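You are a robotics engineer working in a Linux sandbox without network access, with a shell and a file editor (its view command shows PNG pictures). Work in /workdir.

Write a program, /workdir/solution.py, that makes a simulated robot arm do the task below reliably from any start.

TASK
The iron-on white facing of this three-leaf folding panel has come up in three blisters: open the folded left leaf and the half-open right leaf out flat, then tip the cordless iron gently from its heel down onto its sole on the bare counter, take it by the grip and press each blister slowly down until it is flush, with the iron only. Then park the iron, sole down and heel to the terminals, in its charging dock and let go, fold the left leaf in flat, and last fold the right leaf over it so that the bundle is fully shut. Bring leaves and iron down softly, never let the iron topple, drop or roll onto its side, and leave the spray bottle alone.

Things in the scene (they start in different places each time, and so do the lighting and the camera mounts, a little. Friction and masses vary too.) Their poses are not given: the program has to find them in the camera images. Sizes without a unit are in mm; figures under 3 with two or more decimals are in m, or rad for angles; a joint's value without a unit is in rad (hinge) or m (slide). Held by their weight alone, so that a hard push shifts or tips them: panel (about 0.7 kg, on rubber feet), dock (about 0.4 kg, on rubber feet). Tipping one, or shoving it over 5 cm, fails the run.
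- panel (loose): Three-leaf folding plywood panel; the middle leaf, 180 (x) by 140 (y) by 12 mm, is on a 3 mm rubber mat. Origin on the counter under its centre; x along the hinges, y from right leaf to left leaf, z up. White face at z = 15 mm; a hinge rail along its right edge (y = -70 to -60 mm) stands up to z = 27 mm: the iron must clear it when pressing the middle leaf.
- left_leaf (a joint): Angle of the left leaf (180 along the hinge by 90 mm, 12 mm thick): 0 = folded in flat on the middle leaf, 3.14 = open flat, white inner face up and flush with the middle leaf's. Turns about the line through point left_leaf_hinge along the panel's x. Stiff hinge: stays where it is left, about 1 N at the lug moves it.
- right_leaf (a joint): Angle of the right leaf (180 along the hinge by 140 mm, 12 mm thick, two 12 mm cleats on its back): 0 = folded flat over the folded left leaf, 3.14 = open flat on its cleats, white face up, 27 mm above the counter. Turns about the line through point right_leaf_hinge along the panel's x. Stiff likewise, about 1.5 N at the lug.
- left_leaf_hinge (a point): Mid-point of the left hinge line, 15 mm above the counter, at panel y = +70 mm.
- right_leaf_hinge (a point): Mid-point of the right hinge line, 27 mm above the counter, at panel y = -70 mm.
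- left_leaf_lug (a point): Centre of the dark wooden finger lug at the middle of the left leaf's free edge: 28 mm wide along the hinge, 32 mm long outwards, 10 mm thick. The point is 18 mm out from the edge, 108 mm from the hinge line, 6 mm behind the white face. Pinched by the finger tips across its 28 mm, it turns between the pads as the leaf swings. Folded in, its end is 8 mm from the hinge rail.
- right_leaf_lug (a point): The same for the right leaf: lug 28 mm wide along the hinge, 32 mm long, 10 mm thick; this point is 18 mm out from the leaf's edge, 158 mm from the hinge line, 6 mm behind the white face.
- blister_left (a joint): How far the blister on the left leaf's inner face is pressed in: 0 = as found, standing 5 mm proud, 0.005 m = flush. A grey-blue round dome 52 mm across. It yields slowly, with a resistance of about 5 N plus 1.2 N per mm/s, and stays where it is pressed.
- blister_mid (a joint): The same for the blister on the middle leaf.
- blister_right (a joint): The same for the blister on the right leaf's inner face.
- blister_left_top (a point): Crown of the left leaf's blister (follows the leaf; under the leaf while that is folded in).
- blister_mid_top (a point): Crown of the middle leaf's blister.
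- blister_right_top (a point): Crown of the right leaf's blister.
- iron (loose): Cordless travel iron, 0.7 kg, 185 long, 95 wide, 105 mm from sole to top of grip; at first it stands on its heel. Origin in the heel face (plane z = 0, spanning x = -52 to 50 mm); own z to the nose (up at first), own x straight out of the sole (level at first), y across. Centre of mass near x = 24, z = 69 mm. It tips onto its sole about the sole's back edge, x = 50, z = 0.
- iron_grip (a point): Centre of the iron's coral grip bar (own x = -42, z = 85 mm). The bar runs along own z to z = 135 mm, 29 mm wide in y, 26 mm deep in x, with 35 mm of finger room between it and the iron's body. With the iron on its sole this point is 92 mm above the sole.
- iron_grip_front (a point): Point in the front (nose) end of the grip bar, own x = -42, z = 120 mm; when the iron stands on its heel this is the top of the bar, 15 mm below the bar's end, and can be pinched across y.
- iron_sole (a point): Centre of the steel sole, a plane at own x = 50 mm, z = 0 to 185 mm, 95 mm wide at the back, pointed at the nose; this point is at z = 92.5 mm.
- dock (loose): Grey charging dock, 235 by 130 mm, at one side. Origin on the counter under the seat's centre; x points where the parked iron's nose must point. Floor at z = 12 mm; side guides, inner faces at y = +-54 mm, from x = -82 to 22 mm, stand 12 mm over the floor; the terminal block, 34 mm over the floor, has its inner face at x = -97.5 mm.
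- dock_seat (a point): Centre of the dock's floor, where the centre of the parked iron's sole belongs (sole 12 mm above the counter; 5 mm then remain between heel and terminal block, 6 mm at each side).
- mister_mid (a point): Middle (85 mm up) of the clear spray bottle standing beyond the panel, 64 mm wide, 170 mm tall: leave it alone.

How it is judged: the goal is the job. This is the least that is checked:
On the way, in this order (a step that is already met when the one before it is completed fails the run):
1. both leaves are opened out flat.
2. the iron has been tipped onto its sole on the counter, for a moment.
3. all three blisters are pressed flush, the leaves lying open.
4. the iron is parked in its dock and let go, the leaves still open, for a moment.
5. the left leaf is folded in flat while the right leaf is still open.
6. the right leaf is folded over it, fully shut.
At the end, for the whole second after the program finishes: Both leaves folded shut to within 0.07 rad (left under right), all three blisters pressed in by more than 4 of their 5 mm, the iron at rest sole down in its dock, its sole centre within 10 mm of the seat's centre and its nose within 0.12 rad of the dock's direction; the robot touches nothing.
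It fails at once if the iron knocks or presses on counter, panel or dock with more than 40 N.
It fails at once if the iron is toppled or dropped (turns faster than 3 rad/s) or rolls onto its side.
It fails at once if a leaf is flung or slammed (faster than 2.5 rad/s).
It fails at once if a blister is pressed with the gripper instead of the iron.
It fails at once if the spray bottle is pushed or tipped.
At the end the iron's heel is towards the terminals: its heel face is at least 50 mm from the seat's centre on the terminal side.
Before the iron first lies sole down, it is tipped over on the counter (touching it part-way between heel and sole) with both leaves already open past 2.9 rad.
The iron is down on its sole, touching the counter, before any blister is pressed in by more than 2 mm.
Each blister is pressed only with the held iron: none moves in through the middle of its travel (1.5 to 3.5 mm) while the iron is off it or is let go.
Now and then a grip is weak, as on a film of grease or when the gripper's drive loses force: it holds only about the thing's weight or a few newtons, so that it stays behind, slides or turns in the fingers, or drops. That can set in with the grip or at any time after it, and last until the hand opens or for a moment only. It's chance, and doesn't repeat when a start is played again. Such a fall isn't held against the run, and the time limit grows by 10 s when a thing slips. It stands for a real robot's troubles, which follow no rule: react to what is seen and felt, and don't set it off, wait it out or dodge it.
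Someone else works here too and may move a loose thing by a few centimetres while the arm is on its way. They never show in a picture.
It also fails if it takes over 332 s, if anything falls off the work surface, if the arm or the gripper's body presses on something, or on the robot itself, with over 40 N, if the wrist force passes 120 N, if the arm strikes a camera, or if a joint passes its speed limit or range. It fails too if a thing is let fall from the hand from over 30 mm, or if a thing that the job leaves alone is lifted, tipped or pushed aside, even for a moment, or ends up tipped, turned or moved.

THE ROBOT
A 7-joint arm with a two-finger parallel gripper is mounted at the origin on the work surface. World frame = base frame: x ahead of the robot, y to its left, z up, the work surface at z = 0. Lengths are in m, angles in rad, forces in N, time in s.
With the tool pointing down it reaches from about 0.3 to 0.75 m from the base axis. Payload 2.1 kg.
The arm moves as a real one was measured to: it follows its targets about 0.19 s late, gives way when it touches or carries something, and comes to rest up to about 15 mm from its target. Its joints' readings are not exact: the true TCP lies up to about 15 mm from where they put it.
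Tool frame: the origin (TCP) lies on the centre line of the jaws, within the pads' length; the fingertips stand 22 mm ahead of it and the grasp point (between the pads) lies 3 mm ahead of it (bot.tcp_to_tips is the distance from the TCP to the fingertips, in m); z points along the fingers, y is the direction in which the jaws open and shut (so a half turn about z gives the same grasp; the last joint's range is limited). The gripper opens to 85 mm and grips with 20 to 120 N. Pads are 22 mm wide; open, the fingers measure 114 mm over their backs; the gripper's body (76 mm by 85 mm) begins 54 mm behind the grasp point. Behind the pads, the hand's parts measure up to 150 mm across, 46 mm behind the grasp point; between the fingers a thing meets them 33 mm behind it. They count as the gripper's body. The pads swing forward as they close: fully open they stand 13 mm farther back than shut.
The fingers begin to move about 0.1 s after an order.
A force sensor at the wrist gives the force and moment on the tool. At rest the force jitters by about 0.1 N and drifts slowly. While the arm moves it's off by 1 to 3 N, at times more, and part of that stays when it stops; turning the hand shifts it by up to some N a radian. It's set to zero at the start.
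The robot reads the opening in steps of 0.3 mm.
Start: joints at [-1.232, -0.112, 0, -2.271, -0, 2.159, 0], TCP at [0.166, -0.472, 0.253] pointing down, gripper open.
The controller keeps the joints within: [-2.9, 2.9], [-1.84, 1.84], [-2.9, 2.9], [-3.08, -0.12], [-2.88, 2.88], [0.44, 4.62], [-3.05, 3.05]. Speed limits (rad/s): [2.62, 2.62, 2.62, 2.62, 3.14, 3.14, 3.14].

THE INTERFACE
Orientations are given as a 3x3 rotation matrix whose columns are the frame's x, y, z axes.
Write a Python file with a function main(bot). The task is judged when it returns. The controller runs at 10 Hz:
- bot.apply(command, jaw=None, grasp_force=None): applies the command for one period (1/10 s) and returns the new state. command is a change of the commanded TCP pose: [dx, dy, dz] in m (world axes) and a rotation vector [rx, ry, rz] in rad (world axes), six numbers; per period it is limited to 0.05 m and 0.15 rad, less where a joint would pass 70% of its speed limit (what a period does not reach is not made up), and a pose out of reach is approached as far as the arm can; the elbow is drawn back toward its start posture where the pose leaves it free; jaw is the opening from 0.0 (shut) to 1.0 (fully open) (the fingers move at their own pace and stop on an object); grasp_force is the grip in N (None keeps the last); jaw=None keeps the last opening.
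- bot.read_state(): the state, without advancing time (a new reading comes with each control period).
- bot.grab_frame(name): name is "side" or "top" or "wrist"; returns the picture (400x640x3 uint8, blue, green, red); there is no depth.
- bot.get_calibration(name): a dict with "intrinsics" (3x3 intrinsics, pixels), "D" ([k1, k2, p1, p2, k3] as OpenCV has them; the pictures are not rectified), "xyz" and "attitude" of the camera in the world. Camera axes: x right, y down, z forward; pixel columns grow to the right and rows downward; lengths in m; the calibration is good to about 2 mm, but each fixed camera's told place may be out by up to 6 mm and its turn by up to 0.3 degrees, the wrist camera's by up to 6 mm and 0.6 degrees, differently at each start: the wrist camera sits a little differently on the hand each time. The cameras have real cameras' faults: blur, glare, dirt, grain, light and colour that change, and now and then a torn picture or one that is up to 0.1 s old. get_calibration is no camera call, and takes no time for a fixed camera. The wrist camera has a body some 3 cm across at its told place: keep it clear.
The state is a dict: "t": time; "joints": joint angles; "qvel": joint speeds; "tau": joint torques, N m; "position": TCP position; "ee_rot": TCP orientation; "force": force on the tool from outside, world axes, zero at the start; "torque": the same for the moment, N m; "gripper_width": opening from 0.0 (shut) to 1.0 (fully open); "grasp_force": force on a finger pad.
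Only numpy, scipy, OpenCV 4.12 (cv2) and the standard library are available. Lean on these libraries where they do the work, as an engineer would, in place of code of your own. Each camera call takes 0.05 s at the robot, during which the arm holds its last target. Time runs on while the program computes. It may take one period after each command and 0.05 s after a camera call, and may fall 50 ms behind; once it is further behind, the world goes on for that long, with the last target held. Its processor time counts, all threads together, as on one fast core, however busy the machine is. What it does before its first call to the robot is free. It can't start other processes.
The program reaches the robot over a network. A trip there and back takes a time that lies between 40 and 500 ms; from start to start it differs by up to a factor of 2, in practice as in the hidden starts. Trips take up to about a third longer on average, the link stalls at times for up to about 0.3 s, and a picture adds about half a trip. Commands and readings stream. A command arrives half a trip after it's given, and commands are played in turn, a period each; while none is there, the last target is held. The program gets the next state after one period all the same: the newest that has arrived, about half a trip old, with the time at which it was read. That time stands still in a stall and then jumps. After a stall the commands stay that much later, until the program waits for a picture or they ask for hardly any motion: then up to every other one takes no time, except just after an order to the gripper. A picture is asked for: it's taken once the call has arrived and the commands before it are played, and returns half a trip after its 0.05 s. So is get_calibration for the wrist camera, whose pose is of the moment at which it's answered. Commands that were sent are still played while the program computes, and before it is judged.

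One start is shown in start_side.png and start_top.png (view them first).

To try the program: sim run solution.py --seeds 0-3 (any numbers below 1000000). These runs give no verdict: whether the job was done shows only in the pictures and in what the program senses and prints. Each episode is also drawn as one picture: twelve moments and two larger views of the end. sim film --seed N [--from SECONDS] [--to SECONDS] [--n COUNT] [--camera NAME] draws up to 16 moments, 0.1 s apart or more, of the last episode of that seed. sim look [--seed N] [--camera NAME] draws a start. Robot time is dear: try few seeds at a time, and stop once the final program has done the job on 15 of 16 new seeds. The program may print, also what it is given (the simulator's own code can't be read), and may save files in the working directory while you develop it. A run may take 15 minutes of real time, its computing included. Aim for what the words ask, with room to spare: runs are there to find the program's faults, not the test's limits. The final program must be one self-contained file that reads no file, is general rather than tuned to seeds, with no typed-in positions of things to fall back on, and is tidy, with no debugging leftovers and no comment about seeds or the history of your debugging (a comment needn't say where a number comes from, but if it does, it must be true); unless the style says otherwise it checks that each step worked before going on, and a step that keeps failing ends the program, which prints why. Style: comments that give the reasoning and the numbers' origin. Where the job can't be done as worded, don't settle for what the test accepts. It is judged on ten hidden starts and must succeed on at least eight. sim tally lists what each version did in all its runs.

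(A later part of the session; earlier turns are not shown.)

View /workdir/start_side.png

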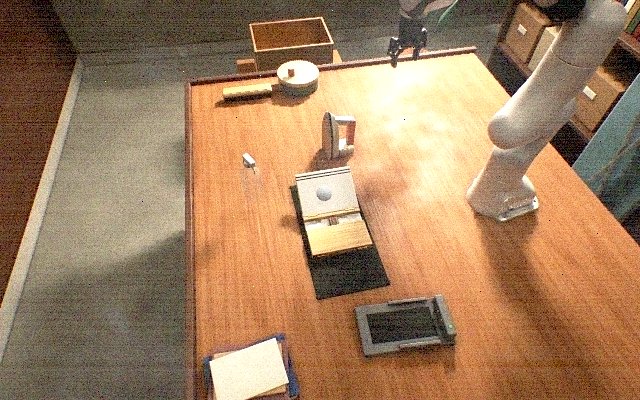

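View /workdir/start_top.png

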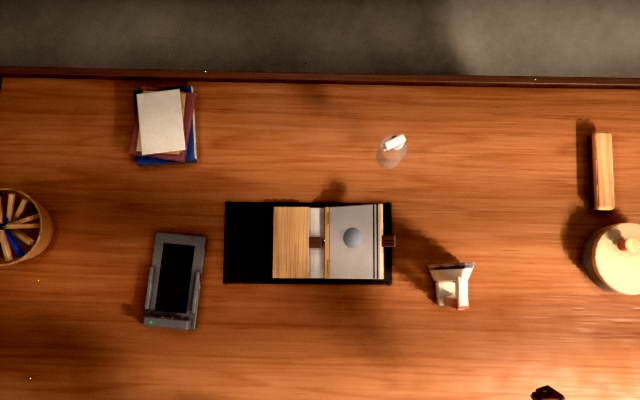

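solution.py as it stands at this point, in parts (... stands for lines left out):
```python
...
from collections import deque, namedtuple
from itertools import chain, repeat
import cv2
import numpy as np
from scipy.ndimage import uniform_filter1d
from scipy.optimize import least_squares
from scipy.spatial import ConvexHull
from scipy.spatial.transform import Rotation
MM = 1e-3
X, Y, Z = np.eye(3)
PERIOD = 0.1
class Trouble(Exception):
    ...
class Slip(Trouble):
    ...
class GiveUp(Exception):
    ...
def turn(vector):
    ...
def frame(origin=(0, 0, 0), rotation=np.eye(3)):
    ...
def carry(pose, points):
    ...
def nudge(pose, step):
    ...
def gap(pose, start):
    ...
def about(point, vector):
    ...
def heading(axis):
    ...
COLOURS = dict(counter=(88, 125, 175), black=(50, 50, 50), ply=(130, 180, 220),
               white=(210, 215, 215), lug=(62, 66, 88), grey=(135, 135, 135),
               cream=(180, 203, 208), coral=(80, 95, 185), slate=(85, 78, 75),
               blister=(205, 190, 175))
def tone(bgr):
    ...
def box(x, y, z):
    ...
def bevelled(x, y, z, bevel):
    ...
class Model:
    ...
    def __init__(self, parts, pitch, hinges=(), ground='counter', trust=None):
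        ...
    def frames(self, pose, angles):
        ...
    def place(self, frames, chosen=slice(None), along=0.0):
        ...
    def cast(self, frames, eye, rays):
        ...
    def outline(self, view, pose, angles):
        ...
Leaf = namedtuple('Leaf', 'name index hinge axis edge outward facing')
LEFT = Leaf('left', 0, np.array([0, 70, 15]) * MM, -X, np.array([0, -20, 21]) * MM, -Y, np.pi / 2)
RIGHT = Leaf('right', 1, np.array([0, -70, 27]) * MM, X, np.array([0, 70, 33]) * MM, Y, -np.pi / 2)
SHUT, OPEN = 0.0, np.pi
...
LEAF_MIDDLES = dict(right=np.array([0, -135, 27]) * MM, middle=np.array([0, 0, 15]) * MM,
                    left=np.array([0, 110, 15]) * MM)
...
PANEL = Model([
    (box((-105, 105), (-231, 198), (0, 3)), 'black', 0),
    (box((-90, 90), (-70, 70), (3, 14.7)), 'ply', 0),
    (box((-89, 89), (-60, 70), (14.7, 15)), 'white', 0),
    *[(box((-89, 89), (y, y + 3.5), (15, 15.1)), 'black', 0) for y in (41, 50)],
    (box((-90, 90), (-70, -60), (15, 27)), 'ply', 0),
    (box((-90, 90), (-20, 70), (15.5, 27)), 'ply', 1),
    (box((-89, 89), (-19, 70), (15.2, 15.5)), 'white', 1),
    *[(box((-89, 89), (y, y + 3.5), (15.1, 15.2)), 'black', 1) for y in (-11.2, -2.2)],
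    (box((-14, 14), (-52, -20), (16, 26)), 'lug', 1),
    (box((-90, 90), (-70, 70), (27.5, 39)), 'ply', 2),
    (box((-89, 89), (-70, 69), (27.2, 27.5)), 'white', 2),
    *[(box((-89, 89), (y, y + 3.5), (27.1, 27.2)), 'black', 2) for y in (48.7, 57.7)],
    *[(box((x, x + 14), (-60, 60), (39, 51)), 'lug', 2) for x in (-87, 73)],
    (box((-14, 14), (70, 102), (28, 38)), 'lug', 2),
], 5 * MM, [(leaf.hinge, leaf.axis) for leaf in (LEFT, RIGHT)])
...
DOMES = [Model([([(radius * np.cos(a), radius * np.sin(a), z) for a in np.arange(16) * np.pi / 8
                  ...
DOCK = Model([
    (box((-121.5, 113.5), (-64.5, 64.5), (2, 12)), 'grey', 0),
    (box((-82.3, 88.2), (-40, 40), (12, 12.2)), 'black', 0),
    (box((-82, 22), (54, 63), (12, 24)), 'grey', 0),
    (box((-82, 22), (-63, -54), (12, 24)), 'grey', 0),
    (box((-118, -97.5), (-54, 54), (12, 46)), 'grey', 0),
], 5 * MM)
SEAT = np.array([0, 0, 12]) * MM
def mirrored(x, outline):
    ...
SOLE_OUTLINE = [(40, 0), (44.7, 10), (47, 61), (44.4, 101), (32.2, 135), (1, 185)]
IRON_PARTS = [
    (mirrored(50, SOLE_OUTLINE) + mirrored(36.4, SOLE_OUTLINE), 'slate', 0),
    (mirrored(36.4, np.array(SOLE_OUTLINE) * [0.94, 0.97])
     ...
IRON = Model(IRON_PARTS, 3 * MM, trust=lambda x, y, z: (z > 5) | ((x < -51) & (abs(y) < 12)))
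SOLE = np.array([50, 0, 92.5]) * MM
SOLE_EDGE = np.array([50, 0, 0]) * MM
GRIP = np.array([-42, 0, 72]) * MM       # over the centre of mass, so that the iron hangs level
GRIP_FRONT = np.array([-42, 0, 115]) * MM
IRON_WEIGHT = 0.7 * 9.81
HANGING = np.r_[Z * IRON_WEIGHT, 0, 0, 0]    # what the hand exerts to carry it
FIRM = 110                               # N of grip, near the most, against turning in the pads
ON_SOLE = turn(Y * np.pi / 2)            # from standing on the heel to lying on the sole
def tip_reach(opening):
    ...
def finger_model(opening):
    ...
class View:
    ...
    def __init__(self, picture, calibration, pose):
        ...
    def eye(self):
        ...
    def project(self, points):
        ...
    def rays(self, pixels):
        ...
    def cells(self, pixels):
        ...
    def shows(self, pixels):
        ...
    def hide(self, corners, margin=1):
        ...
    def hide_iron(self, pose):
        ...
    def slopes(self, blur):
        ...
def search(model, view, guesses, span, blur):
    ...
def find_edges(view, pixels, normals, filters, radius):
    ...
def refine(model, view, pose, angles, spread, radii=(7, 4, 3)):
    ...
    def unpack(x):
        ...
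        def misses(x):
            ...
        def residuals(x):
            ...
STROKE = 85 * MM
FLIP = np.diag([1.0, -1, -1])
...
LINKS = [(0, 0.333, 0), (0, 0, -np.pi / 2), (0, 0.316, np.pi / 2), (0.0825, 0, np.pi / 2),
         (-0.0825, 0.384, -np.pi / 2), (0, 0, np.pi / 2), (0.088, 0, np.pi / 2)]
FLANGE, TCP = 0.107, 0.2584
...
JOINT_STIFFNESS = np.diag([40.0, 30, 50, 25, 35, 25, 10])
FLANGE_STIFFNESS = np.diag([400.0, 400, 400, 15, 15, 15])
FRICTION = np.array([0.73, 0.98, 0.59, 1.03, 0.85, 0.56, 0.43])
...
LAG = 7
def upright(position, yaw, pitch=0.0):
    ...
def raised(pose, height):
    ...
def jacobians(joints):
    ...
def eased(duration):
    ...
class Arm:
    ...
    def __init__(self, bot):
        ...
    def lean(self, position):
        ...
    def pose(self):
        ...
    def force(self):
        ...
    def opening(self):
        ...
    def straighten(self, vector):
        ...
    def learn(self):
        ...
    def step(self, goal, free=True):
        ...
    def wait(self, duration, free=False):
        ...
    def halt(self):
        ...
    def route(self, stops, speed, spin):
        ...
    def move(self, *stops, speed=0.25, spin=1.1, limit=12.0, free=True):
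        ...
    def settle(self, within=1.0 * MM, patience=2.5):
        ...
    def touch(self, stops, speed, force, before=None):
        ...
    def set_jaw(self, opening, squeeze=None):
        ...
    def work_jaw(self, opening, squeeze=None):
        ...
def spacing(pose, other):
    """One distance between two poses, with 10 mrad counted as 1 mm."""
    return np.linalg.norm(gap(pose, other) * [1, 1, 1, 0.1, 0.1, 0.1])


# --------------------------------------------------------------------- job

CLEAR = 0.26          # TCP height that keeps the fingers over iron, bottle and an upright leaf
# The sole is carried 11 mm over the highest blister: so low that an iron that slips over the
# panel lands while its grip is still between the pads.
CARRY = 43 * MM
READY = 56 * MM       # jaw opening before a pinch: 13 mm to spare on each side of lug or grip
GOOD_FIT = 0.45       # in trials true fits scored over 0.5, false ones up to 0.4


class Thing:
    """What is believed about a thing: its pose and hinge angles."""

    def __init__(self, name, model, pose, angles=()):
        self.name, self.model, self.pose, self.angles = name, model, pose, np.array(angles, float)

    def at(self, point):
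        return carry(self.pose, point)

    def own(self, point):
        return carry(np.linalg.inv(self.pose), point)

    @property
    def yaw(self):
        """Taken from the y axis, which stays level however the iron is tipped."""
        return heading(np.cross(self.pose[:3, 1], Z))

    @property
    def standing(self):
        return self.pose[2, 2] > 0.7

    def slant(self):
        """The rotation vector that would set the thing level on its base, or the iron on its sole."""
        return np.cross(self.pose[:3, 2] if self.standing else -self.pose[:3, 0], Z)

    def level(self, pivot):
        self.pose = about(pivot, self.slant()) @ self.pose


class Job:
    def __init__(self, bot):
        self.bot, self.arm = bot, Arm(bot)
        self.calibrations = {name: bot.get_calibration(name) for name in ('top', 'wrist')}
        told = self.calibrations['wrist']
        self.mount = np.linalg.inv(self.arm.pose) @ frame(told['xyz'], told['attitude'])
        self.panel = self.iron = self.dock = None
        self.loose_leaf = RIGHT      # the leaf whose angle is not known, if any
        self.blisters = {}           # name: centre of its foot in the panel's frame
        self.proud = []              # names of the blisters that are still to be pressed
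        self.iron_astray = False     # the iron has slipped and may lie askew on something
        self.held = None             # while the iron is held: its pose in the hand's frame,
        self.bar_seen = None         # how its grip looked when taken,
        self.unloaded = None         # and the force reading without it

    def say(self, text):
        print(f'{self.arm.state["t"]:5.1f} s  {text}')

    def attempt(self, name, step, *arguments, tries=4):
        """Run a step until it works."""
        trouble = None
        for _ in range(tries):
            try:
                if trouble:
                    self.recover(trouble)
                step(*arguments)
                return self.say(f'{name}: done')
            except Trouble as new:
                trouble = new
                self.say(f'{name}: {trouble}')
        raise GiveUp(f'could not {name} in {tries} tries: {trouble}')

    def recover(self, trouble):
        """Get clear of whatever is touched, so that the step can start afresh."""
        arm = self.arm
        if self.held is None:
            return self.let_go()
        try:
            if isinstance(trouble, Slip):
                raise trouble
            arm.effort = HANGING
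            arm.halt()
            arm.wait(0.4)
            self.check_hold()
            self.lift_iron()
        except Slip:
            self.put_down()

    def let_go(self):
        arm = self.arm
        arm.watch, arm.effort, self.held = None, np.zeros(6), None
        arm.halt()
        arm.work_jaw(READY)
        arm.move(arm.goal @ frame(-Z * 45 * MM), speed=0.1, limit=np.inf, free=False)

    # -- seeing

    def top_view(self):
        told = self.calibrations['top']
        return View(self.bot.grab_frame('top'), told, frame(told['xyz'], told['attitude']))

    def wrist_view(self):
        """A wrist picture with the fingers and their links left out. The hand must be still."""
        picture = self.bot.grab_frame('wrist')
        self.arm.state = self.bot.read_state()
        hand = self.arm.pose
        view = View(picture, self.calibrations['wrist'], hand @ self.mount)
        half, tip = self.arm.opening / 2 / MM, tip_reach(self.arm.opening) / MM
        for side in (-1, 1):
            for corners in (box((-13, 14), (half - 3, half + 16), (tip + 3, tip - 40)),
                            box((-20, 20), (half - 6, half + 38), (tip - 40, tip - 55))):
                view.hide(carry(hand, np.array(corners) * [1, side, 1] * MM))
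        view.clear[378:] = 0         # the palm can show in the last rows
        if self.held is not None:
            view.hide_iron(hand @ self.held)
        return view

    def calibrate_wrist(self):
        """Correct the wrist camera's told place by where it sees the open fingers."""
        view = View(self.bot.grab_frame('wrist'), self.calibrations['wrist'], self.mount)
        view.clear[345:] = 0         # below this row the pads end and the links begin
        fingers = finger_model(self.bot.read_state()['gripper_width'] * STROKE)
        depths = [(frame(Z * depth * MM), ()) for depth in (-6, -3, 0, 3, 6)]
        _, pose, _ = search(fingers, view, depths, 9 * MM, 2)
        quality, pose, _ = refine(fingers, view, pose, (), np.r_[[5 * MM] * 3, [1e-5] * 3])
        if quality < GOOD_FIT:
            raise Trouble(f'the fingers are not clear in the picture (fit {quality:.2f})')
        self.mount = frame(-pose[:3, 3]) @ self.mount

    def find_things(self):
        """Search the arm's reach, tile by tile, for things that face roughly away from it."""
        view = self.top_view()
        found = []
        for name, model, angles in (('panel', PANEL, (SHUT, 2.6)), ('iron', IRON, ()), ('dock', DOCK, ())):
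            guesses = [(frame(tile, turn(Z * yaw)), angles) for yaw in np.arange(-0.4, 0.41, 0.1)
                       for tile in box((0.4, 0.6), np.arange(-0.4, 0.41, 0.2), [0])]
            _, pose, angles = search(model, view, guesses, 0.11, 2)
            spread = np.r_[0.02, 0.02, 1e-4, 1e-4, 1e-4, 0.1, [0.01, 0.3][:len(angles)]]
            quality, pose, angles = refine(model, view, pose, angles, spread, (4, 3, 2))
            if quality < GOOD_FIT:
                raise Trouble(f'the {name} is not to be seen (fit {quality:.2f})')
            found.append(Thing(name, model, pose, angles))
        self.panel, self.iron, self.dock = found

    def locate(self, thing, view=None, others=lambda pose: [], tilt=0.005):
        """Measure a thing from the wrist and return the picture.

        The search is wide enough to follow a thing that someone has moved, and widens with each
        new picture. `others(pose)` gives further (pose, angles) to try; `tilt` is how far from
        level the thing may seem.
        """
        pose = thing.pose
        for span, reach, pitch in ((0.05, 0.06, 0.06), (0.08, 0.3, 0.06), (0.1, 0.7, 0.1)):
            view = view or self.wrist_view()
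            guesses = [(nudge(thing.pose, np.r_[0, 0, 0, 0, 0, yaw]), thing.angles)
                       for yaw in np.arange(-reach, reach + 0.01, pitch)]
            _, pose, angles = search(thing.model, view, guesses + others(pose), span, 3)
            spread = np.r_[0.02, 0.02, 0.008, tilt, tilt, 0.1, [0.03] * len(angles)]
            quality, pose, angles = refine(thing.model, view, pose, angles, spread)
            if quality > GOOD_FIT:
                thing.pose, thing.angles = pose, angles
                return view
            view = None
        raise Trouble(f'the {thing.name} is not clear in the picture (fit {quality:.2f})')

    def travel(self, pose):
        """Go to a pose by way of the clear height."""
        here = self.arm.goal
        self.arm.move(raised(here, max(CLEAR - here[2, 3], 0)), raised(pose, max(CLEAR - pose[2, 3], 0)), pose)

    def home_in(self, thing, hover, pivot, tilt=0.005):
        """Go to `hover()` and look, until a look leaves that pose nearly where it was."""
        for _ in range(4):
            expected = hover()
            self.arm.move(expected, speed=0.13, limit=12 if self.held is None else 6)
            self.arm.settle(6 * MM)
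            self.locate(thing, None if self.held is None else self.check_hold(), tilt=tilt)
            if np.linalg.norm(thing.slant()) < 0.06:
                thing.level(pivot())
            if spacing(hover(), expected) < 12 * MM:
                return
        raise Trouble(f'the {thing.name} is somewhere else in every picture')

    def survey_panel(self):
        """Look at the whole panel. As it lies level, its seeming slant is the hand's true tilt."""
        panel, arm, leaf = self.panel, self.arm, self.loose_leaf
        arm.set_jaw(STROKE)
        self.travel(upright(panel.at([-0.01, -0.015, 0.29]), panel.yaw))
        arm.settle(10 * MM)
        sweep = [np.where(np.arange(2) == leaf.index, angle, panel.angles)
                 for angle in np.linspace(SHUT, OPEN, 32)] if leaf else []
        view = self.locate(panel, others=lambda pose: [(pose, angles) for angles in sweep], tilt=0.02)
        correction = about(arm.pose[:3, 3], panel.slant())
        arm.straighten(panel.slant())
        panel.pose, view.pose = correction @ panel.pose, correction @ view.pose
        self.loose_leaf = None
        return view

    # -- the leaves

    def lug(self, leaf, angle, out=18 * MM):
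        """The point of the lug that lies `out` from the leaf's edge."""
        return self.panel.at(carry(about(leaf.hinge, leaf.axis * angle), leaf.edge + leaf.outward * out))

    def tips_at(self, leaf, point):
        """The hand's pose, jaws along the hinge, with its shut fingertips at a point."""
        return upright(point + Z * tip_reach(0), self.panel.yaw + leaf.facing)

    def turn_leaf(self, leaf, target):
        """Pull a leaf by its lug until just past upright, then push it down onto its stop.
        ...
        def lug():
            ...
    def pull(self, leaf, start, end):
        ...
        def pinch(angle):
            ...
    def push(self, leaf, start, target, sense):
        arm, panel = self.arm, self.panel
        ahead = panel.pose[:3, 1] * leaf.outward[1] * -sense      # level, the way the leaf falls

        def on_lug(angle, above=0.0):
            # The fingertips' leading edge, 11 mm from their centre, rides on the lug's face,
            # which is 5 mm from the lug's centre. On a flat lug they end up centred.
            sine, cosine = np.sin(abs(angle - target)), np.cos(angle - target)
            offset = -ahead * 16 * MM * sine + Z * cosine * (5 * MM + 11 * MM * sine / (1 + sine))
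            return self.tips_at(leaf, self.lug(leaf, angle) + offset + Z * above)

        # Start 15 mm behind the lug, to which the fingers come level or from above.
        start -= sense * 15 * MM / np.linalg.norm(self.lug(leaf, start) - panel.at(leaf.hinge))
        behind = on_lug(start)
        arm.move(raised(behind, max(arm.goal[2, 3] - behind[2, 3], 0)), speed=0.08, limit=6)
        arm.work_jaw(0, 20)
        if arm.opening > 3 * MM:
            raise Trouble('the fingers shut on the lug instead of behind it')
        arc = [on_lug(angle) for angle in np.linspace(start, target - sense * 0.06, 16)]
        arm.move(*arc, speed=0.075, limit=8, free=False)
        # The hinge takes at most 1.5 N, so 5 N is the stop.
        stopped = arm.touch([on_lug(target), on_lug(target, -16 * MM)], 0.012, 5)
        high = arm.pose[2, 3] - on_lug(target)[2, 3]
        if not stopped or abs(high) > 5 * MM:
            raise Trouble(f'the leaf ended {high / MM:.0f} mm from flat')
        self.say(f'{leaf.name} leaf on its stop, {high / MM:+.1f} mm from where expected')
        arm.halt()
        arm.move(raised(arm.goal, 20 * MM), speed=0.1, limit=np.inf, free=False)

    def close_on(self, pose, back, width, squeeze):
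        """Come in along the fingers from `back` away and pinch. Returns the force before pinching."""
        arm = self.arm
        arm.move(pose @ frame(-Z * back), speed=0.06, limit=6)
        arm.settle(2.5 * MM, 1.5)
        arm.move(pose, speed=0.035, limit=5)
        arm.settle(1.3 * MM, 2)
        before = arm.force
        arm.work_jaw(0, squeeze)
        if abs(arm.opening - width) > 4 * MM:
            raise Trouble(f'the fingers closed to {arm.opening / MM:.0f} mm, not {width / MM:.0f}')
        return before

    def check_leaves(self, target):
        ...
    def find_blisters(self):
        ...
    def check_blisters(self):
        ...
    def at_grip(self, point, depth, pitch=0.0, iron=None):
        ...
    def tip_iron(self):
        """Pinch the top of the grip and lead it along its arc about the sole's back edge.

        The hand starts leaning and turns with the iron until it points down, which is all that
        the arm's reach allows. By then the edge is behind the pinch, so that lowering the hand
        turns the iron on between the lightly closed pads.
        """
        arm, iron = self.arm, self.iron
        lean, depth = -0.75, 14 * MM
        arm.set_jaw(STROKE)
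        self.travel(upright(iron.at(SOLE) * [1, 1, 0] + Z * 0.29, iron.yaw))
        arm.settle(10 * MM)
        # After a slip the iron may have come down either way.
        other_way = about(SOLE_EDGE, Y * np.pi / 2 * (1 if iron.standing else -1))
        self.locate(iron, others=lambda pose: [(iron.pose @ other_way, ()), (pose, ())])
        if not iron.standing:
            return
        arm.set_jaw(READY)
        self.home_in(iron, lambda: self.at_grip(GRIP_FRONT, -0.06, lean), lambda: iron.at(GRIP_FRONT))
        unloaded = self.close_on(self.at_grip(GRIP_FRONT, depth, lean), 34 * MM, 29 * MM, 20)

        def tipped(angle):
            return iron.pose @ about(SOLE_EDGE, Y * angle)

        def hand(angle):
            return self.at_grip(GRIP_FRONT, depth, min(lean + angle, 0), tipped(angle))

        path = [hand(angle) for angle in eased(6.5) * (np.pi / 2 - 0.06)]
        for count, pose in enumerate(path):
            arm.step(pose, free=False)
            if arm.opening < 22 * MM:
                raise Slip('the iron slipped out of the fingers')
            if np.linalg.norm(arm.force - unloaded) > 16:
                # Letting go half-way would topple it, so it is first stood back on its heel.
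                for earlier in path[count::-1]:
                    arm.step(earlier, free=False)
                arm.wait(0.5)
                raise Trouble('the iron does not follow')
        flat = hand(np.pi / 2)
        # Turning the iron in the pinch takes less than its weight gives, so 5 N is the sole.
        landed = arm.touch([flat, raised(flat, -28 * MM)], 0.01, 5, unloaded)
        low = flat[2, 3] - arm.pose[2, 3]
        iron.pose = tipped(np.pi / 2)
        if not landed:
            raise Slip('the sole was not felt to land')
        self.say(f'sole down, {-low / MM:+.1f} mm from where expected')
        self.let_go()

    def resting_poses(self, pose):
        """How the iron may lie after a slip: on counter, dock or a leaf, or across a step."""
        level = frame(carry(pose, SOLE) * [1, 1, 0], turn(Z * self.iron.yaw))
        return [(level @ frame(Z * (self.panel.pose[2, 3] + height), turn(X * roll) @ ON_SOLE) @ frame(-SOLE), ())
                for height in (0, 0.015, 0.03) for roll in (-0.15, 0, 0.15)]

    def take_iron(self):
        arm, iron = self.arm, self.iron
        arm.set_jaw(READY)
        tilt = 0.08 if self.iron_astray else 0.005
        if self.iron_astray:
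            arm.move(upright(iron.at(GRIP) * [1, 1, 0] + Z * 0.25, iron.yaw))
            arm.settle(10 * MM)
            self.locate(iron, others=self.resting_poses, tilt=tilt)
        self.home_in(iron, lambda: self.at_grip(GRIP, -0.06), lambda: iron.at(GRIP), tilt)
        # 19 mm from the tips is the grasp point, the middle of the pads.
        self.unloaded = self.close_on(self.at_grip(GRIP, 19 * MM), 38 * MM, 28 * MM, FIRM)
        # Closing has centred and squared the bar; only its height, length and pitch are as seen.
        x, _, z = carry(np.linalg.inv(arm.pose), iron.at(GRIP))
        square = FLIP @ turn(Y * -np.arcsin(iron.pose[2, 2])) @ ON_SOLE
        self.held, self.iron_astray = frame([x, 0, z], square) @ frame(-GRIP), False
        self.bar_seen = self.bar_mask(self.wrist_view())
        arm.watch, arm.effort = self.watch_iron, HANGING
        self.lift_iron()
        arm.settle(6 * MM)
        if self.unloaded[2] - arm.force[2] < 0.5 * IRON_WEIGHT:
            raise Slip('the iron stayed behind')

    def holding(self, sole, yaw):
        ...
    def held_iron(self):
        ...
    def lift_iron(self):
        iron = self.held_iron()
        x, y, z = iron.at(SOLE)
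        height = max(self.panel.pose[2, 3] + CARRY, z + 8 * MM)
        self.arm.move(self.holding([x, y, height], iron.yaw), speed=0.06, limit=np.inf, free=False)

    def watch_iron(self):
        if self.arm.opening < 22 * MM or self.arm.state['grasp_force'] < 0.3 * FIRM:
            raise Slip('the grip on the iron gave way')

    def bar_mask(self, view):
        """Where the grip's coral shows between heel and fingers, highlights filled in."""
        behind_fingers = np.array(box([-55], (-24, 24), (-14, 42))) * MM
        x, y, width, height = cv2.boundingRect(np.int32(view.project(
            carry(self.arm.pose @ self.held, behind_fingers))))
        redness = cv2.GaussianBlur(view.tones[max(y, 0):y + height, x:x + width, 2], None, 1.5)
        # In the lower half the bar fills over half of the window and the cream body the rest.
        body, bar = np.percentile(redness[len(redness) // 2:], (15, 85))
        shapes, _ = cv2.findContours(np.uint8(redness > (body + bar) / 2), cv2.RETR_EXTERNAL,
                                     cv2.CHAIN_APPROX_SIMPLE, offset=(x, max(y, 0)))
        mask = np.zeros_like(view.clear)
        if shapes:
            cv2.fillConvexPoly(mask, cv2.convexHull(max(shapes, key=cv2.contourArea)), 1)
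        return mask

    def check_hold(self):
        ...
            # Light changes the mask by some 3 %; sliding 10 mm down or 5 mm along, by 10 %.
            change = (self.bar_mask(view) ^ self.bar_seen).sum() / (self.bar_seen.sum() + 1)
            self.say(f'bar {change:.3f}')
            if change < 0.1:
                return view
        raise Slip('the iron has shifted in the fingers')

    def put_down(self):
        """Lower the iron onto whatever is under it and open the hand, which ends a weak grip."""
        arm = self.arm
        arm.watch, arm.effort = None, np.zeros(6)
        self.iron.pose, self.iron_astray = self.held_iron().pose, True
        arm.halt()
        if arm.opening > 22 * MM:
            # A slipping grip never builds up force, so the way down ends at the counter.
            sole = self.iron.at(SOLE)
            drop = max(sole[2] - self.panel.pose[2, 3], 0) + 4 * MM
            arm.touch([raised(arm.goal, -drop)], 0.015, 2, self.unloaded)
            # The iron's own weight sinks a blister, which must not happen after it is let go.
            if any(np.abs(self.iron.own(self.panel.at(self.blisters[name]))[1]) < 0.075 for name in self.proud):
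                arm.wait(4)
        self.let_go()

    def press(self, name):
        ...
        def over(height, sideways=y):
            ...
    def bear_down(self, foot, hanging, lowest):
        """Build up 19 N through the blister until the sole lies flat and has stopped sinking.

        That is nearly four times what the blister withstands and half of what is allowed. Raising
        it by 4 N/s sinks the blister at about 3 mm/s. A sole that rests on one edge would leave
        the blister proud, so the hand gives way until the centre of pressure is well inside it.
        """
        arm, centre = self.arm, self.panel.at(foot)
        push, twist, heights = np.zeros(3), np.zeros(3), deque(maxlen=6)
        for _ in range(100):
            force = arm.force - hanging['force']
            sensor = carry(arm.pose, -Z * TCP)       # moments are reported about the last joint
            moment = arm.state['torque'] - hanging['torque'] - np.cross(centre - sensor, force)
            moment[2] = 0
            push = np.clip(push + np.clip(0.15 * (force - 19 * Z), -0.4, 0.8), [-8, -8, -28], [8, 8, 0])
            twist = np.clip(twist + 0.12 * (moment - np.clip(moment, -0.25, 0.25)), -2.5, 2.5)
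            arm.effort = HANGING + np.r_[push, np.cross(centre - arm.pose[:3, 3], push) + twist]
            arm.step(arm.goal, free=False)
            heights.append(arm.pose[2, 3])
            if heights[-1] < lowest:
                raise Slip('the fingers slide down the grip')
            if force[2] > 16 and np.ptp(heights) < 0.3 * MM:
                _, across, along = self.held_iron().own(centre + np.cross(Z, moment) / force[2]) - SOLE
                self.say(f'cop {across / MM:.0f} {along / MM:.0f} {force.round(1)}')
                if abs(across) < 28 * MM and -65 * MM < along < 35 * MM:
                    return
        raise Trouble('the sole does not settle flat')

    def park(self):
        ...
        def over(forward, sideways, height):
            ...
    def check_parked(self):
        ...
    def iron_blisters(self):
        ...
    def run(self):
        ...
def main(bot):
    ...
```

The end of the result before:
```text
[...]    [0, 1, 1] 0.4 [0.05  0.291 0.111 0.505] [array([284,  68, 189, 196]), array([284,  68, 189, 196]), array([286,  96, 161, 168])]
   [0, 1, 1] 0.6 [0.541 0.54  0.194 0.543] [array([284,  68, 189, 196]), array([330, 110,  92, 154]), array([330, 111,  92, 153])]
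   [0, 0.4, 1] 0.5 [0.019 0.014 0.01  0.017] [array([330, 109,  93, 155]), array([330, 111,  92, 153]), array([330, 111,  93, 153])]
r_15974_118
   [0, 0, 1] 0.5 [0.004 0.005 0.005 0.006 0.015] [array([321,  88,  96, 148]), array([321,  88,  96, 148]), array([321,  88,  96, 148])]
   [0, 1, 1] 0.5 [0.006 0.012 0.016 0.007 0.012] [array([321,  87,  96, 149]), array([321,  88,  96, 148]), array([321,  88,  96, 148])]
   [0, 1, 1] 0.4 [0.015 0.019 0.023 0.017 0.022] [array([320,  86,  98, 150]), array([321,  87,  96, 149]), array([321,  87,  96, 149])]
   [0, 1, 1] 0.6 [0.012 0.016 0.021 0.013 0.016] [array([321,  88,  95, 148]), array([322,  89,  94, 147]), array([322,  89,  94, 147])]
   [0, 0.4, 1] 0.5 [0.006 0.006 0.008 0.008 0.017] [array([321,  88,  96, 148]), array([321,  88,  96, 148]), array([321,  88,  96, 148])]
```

```bash
cd /workdir && python3 - <<'E'
exec(open('/workdir/dev/ed.py').read())
between("    def locate(self","    def travel(",'''    def locate(self, thing, view=None, others=lambda pose: [], tilt=0.005):
        """Measure a thing from the wrist and return the picture.

        The search is wide enough to follow a thing that someone has moved, and widens with each
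        new picture. `others(pose)` gives further (pose, angles) to try; `tilt` is how far from
        level the thing may seem.
        """
        spread = np.r_[0.02, 0.02, 0.008, tilt, tilt, 0.1, [0.03] * len(thing.angles)]
        if self.held is not None:
            # The held iron hides too much of panel or dock to tell how far away they are.
            thing.pose[2, 3], spread[2] = self.counter, 1e-4
        fits, pose = [], thing.pose
        for span, reach, pitch in ((0.05, 0.06, 0.06), (0.08, 0.3, 0.06), (0.1, 0.7, 0.1)):
            view = view or self.wrist_view()
            guesses = [(nudge(thing.pose, np.r_[0, 0, 0, 0, 0, yaw]), thing.angles)
                       for yaw in np.arange(-reach, reach + 0.01, pitch)] + others(pose)
            # Parallel edges can trap a fit one edge off, from which a finer search frees it.
            for span, blur in ((span, 3), (15 * MM, 1.5)):
                _, pose, angles = search(thing.model, view, guesses, span, blur)
                quality, pose, angles = refine(thing.model, view, pose, angles, spread)
                fits.append((quality, pose, angles, view))
                guesses = [(pose, angles)] + others(pose)
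            view = None
            if max(fit[0] for fit in fits) > SURE_FIT:
                break
        quality, pose, angles, view = max(fits, key=lambda fit: fit[0])
        if quality < GOOD_FIT:
            raise Trouble(f'the {thing.name} is not clear in the picture (fit {quality:.2f})')
        thing.pose, thing.angles = pose, angles
        return view

''')
between("    def home_in(self","    # -- the leaves",'''    def home_in(self, thing, hover, pivot, **options):
        """Go to `hover()` and look, until a look leaves that pose nearly where it was."""
        for _ in range(4):
            expected = hover()
            self.arm.move(expected, speed=0.13, limit=12 if self.held is None else 6)
            self.arm.settle(6 * MM)
            self.locate(thing, None if self.held is None else self.check_hold(), **options)
            if np.linalg.norm(thing.slant()) < 0.06:
                thing.level(pivot())
            if spacing(hover(), expected) < 12 * MM:
                return
        raise Trouble(f'the {thing.name} is somewhere else in every picture')

    def leaf_guesses(self, pose):
        """The panel with its loose leaf, if there is one, at every angle."""
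        leaf = self.loose_leaf
        return [(pose, np.where(np.arange(2) == leaf.index, angle, self.panel.angles))
                for angle in np.linspace(SHUT, OPEN, 32)] if leaf else []

    def survey_panel(self):
        """Look at the whole panel. As it lies level, its seeming slant is the hand's true tilt."""
        panel, arm = self.panel, self.arm
        arm.set_jaw(STROKE)
        self.travel(upright(panel.at([-0.01, -0.015, 0.29]), panel.yaw))
        arm.settle(10 * MM)
        view = self.locate(panel, others=self.leaf_guesses, tilt=0.02)
        correction = about(arm.pose[:3, 3], panel.slant())
        arm.straighten(panel.slant())
        panel.pose, view.pose = correction @ panel.pose, correction @ view.pose
        self.counter, self.loose_leaf = panel.pose[2, 3], None
        return view

''')
between("    def tips_at(self","        # The hinge takes at most",'''    def tips_at(self, leaf, point, lean=0.0):
        """The hand's pose with its shut fingertips at a point, leaning about the leaf's axis."""
        return upright(point, self.panel.yaw + leaf.facing, lean) @ frame(-Z * tip_reach(0))

    def turn_leaf(self, leaf, target):
        """Pull a leaf by its lug until it is upright, then push it down onto its stop."""
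        arm, panel = self.arm, self.panel
        if self.loose_leaf:
            self.survey_panel()
        sense = 1 if target == OPEN else -1

        def lug():
            return self.lug(leaf, panel.angles[leaf.index])

        arm.set_jaw(READY)
        self.travel(self.tips_at(leaf, lug() + Z * 0.06))
        for _ in range(4):           # two pulls are needed, and a third may be
            self.home_in(panel, lambda: self.tips_at(leaf, lug() + Z * 0.04), lug,
                         others=self.leaf_guesses)
            self.loose_leaf = leaf
            if sense * (panel.angles[leaf.index] - np.pi / 2) > -0.1:
                self.push(leaf, target, sense)
                panel.angles[leaf.index], self.loose_leaf = target, None
                return
            self.pull(leaf, sense)
        raise Trouble('the leaf does not rise')

    def pull(self, leaf, sense):
        """Pinch the lug and raise the leaf by up to 0.88 rad, the hand turning with it.

        Turning the lug between the pads was measured to take 0.35 N m, more than the hinge does,
        and both together drag the panel along. So the hand turns a tenth further than the leaf,
        which lets the pads' friction help. Two short pulls keep the wrist well off the counter.
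        """
        arm, start = self.arm, self.panel.angles[leaf.index]
        risen = np.pi / 2 + sense * (start - np.pi / 2)
        swing = sense * min(0.88, np.pi / 2 + 0.2 - risen)
        # The left lug's centre lies only 6 mm over the middle leaf or the mat.
        depth = 4 * MM if leaf is LEFT and risen < 0.2 else 7 * MM

        def pinch(share):
            lean = -sense * min(risen / 2, 0.45) + 1.1 * share * swing
            # 22 mm out, the pads clear the rail by 7 mm and stay off the middle blister.
            point = self.lug(leaf, start + share * swing, 22 * MM)
            return self.tips_at(leaf, point, lean) @ frame(Z * depth)

        before = self.close_on(pinch(0), 15 * MM, 28 * MM, 20)
        for share in chain(eased(0.8 + abs(swing) / 0.5), repeat(1, 3)):
            arm.step(pinch(share), free=False)
            if arm.opening < 22 * MM:
                raise Slip('the lug slipped out of the fingers')
            if np.linalg.norm(arm.force - before) > 14:
                raise Trouble('the leaf does not follow')
        arm.work_jaw(READY)
        self.panel.angles[leaf.index] += swing

    def push(self, leaf, target, sense):
        arm, panel = self.arm, self.panel
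        ahead = panel.pose[:3, 1] * leaf.outward[1] * -sense      # level, the way the leaf falls

        def on_lug(angle, above=0.0):
            # The fingertips' leading edge, 11 mm from their centre, rides on the lug's face,
            # which is 5 mm from the lug's centre. On a flat lug they end up centred.
            sine, cosine = np.sin(abs(angle - target)), np.cos(angle - target)
            offset = -ahead * 16 * MM * sine + Z * cosine * (5 * MM + 11 * MM * sine / (1 + sine))
            return self.tips_at(leaf, self.lug(leaf, angle) + offset + Z * above)

        # The shut fingers come down 12 mm behind the lug.
        start = panel.angles[leaf.index]
        start -= sense * 12 * MM / np.linalg.norm(self.lug(leaf, start) - panel.at(leaf.hinge))
        behind = on_lug(start)
        arm.set_jaw(0, 20)
        arm.move(raised(behind, max(arm.goal[2, 3] - behind[2, 3], 0)), speed=0.08, limit=6)
        arm.wait(0.3, free=True)
        arc = [on_lug(angle) for angle in np.linspace(start, target - sense * 0.06, 16)]
        arm.move(*arc, speed=0.075, limit=8, free=False)
''')
rep("arm.settle(1.3 * MM, 2)","arm.settle(1.8 * MM, 2)")
rep("lambda: iron.at(GRIP), tilt)","lambda: iron.at(GRIP), tilt=tilt)")
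rep("others=lambda pose: [(iron.pose @ other_way, ()), (pose, ())])","others=lambda pose: [(iron.pose @ other_way, ())])")
rep("""GOOD_FIT = 0.45       # in trials true fits scored over 0.5, false ones up to 0.4
""","""# In trials false fits scored under 0.5 and true ones over 0.6, or about 0.5 in glare.
GOOD_FIT, SURE_FIT = 0.45, 0.6
""")
rep("""        self.loose_leaf = RIGHT ""","""        self.counter = 0.0           # its height as the joint readings would have it
        self.loose_leaf = RIGHT """)
rep("self.panel.pose[2, 3] + height","self.counter + height")
rep("self.panel.pose[2, 3] + CARRY","self.counter + CARRY")
rep("sole[2] - self.panel.pose[2, 3]","sole[2] - self.counter")
rep("""        arm.halt()
        arm.work_jaw(READY)
        arm.move(arm.goal @""","""        arm.halt()
        arm.work_jaw(max(READY, arm.opening))
        arm.move(arm.goal @""")
between("    def bar_mask(self","    def put_down(",'''    def bar_end(self, view):
        """The row at which the held grip's coral ends in a picture, and its width in px."""
        behind_fingers = np.array(box([-55], (-24, 24), (-14, 42))) * MM
        x, y, width, height = cv2.boundingRect(np.int32(view.project(
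            carry(self.arm.pose @ self.held, behind_fingers))))
        redness = cv2.GaussianBlur(view.tones[max(y, 0):y + height, x:x + width, 2], None, 1.5)
        # In the lower half the bar fills over half of the window and the cream body the rest.
        body, bar = np.percentile(redness[len(redness) // 2:], (15, 85))
        shapes, _ = cv2.findContours(np.uint8(redness >= (body + bar) / 2), cv2.RETR_EXTERNAL,
                                     cv2.CHAIN_APPROX_SIMPLE, offset=(x, max(y, 0)))
        return np.array(cv2.boundingRect(max(shapes, key=cv2.contourArea))[1:3])

    def check_hold(self):
        """See that the iron sits in the hand as it did when taken, and return the picture."""
        for _ in range(2):           # one picture alone may be torn
            view = self.wrist_view()
            change = self.bar_end(view) - self.bar_seen
            self.say(f'bar {change}')
            # In trials light moved row and width by up to 2 and 4 px, a slip by 25 and 12 px.
            if np.all(np.abs(change) < [8, 9]):
                return view
        raise Slip('the iron has shifted in the fingers')

''')
rep("self.bar_mask(self.wrist_view())","self.bar_end(self.wrist_view())")
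rep("twist + 0.12 * (moment - np.clip(moment, -0.25, 0.25))","twist + 0.22 * (moment - np.clip(moment, -0.2, 0.2))")
rep("abs(across) < 28 * MM","abs(across) < 21 * MM")
save()
E
cat dev/t7.py; python3 dev/t7.py data/r_15972_860.pkl data/r_15974_118.pkl | tail -60
```

```text
# replay every recorded wrist fit from perturbed starts
from show import *
from solution import *
import glob
rng=np.random.default_rng(0)
for fn in sys.argv[1:]:
  L=pickle.load(open(fn,'rb'))
  for i,f in enumerate(L['fits']):
    if not f['who'].startswith('locate') or f['q']<.45: continue
    v=view(L,f);m=getattr(S,f['model']);out=[]
    for k in range(3):
        th=Thing('x',m,nudge(f['pose'],np.r_[rng.uniform(-.035,.035,2),rng.normal()*.003,0,0,rng.uniform(-.08,.08)]),f['angles'])
        j=Job.__new__(Job);j.wrist_view=lambda:v;qs=[]
        r=S.refine
        def rr(*a):
            o=r(*a);qs.append(round(o[0],2));return o
        S.refine=rr
        try:j.locate(th,tilt=f['spread'][3]);out.append((qs,round(np.linalg.norm(th.pose[:3,3]-f['pose'][:3,3])*1000,1)))
        except Trouble:out.append((qs,'FAIL'))
        S.refine=r
    print(fn[-12:],i,f['model'],round(f['q'],2),str(out).replace('np.float64',''))
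Traceback (most recent call last):
  File "/workdir/dev/t7.py", line 18, in <module>
    try:j.locate(th,tilt=f['spread'][3]);out.append((qs,round(np.linalg.norm(th.pose[:3,3]-f['pose'][:3,3])*1000,1)))
        ~~~~~~~~^^^^^^^^^^^^^^^^^^^^^^^^
  File "/workdir/solution.py", line 739, in locate
    if self.held is not None:
       ^^^^^^^^^
AttributeError: 'Job' object has no attribute 'held'
```

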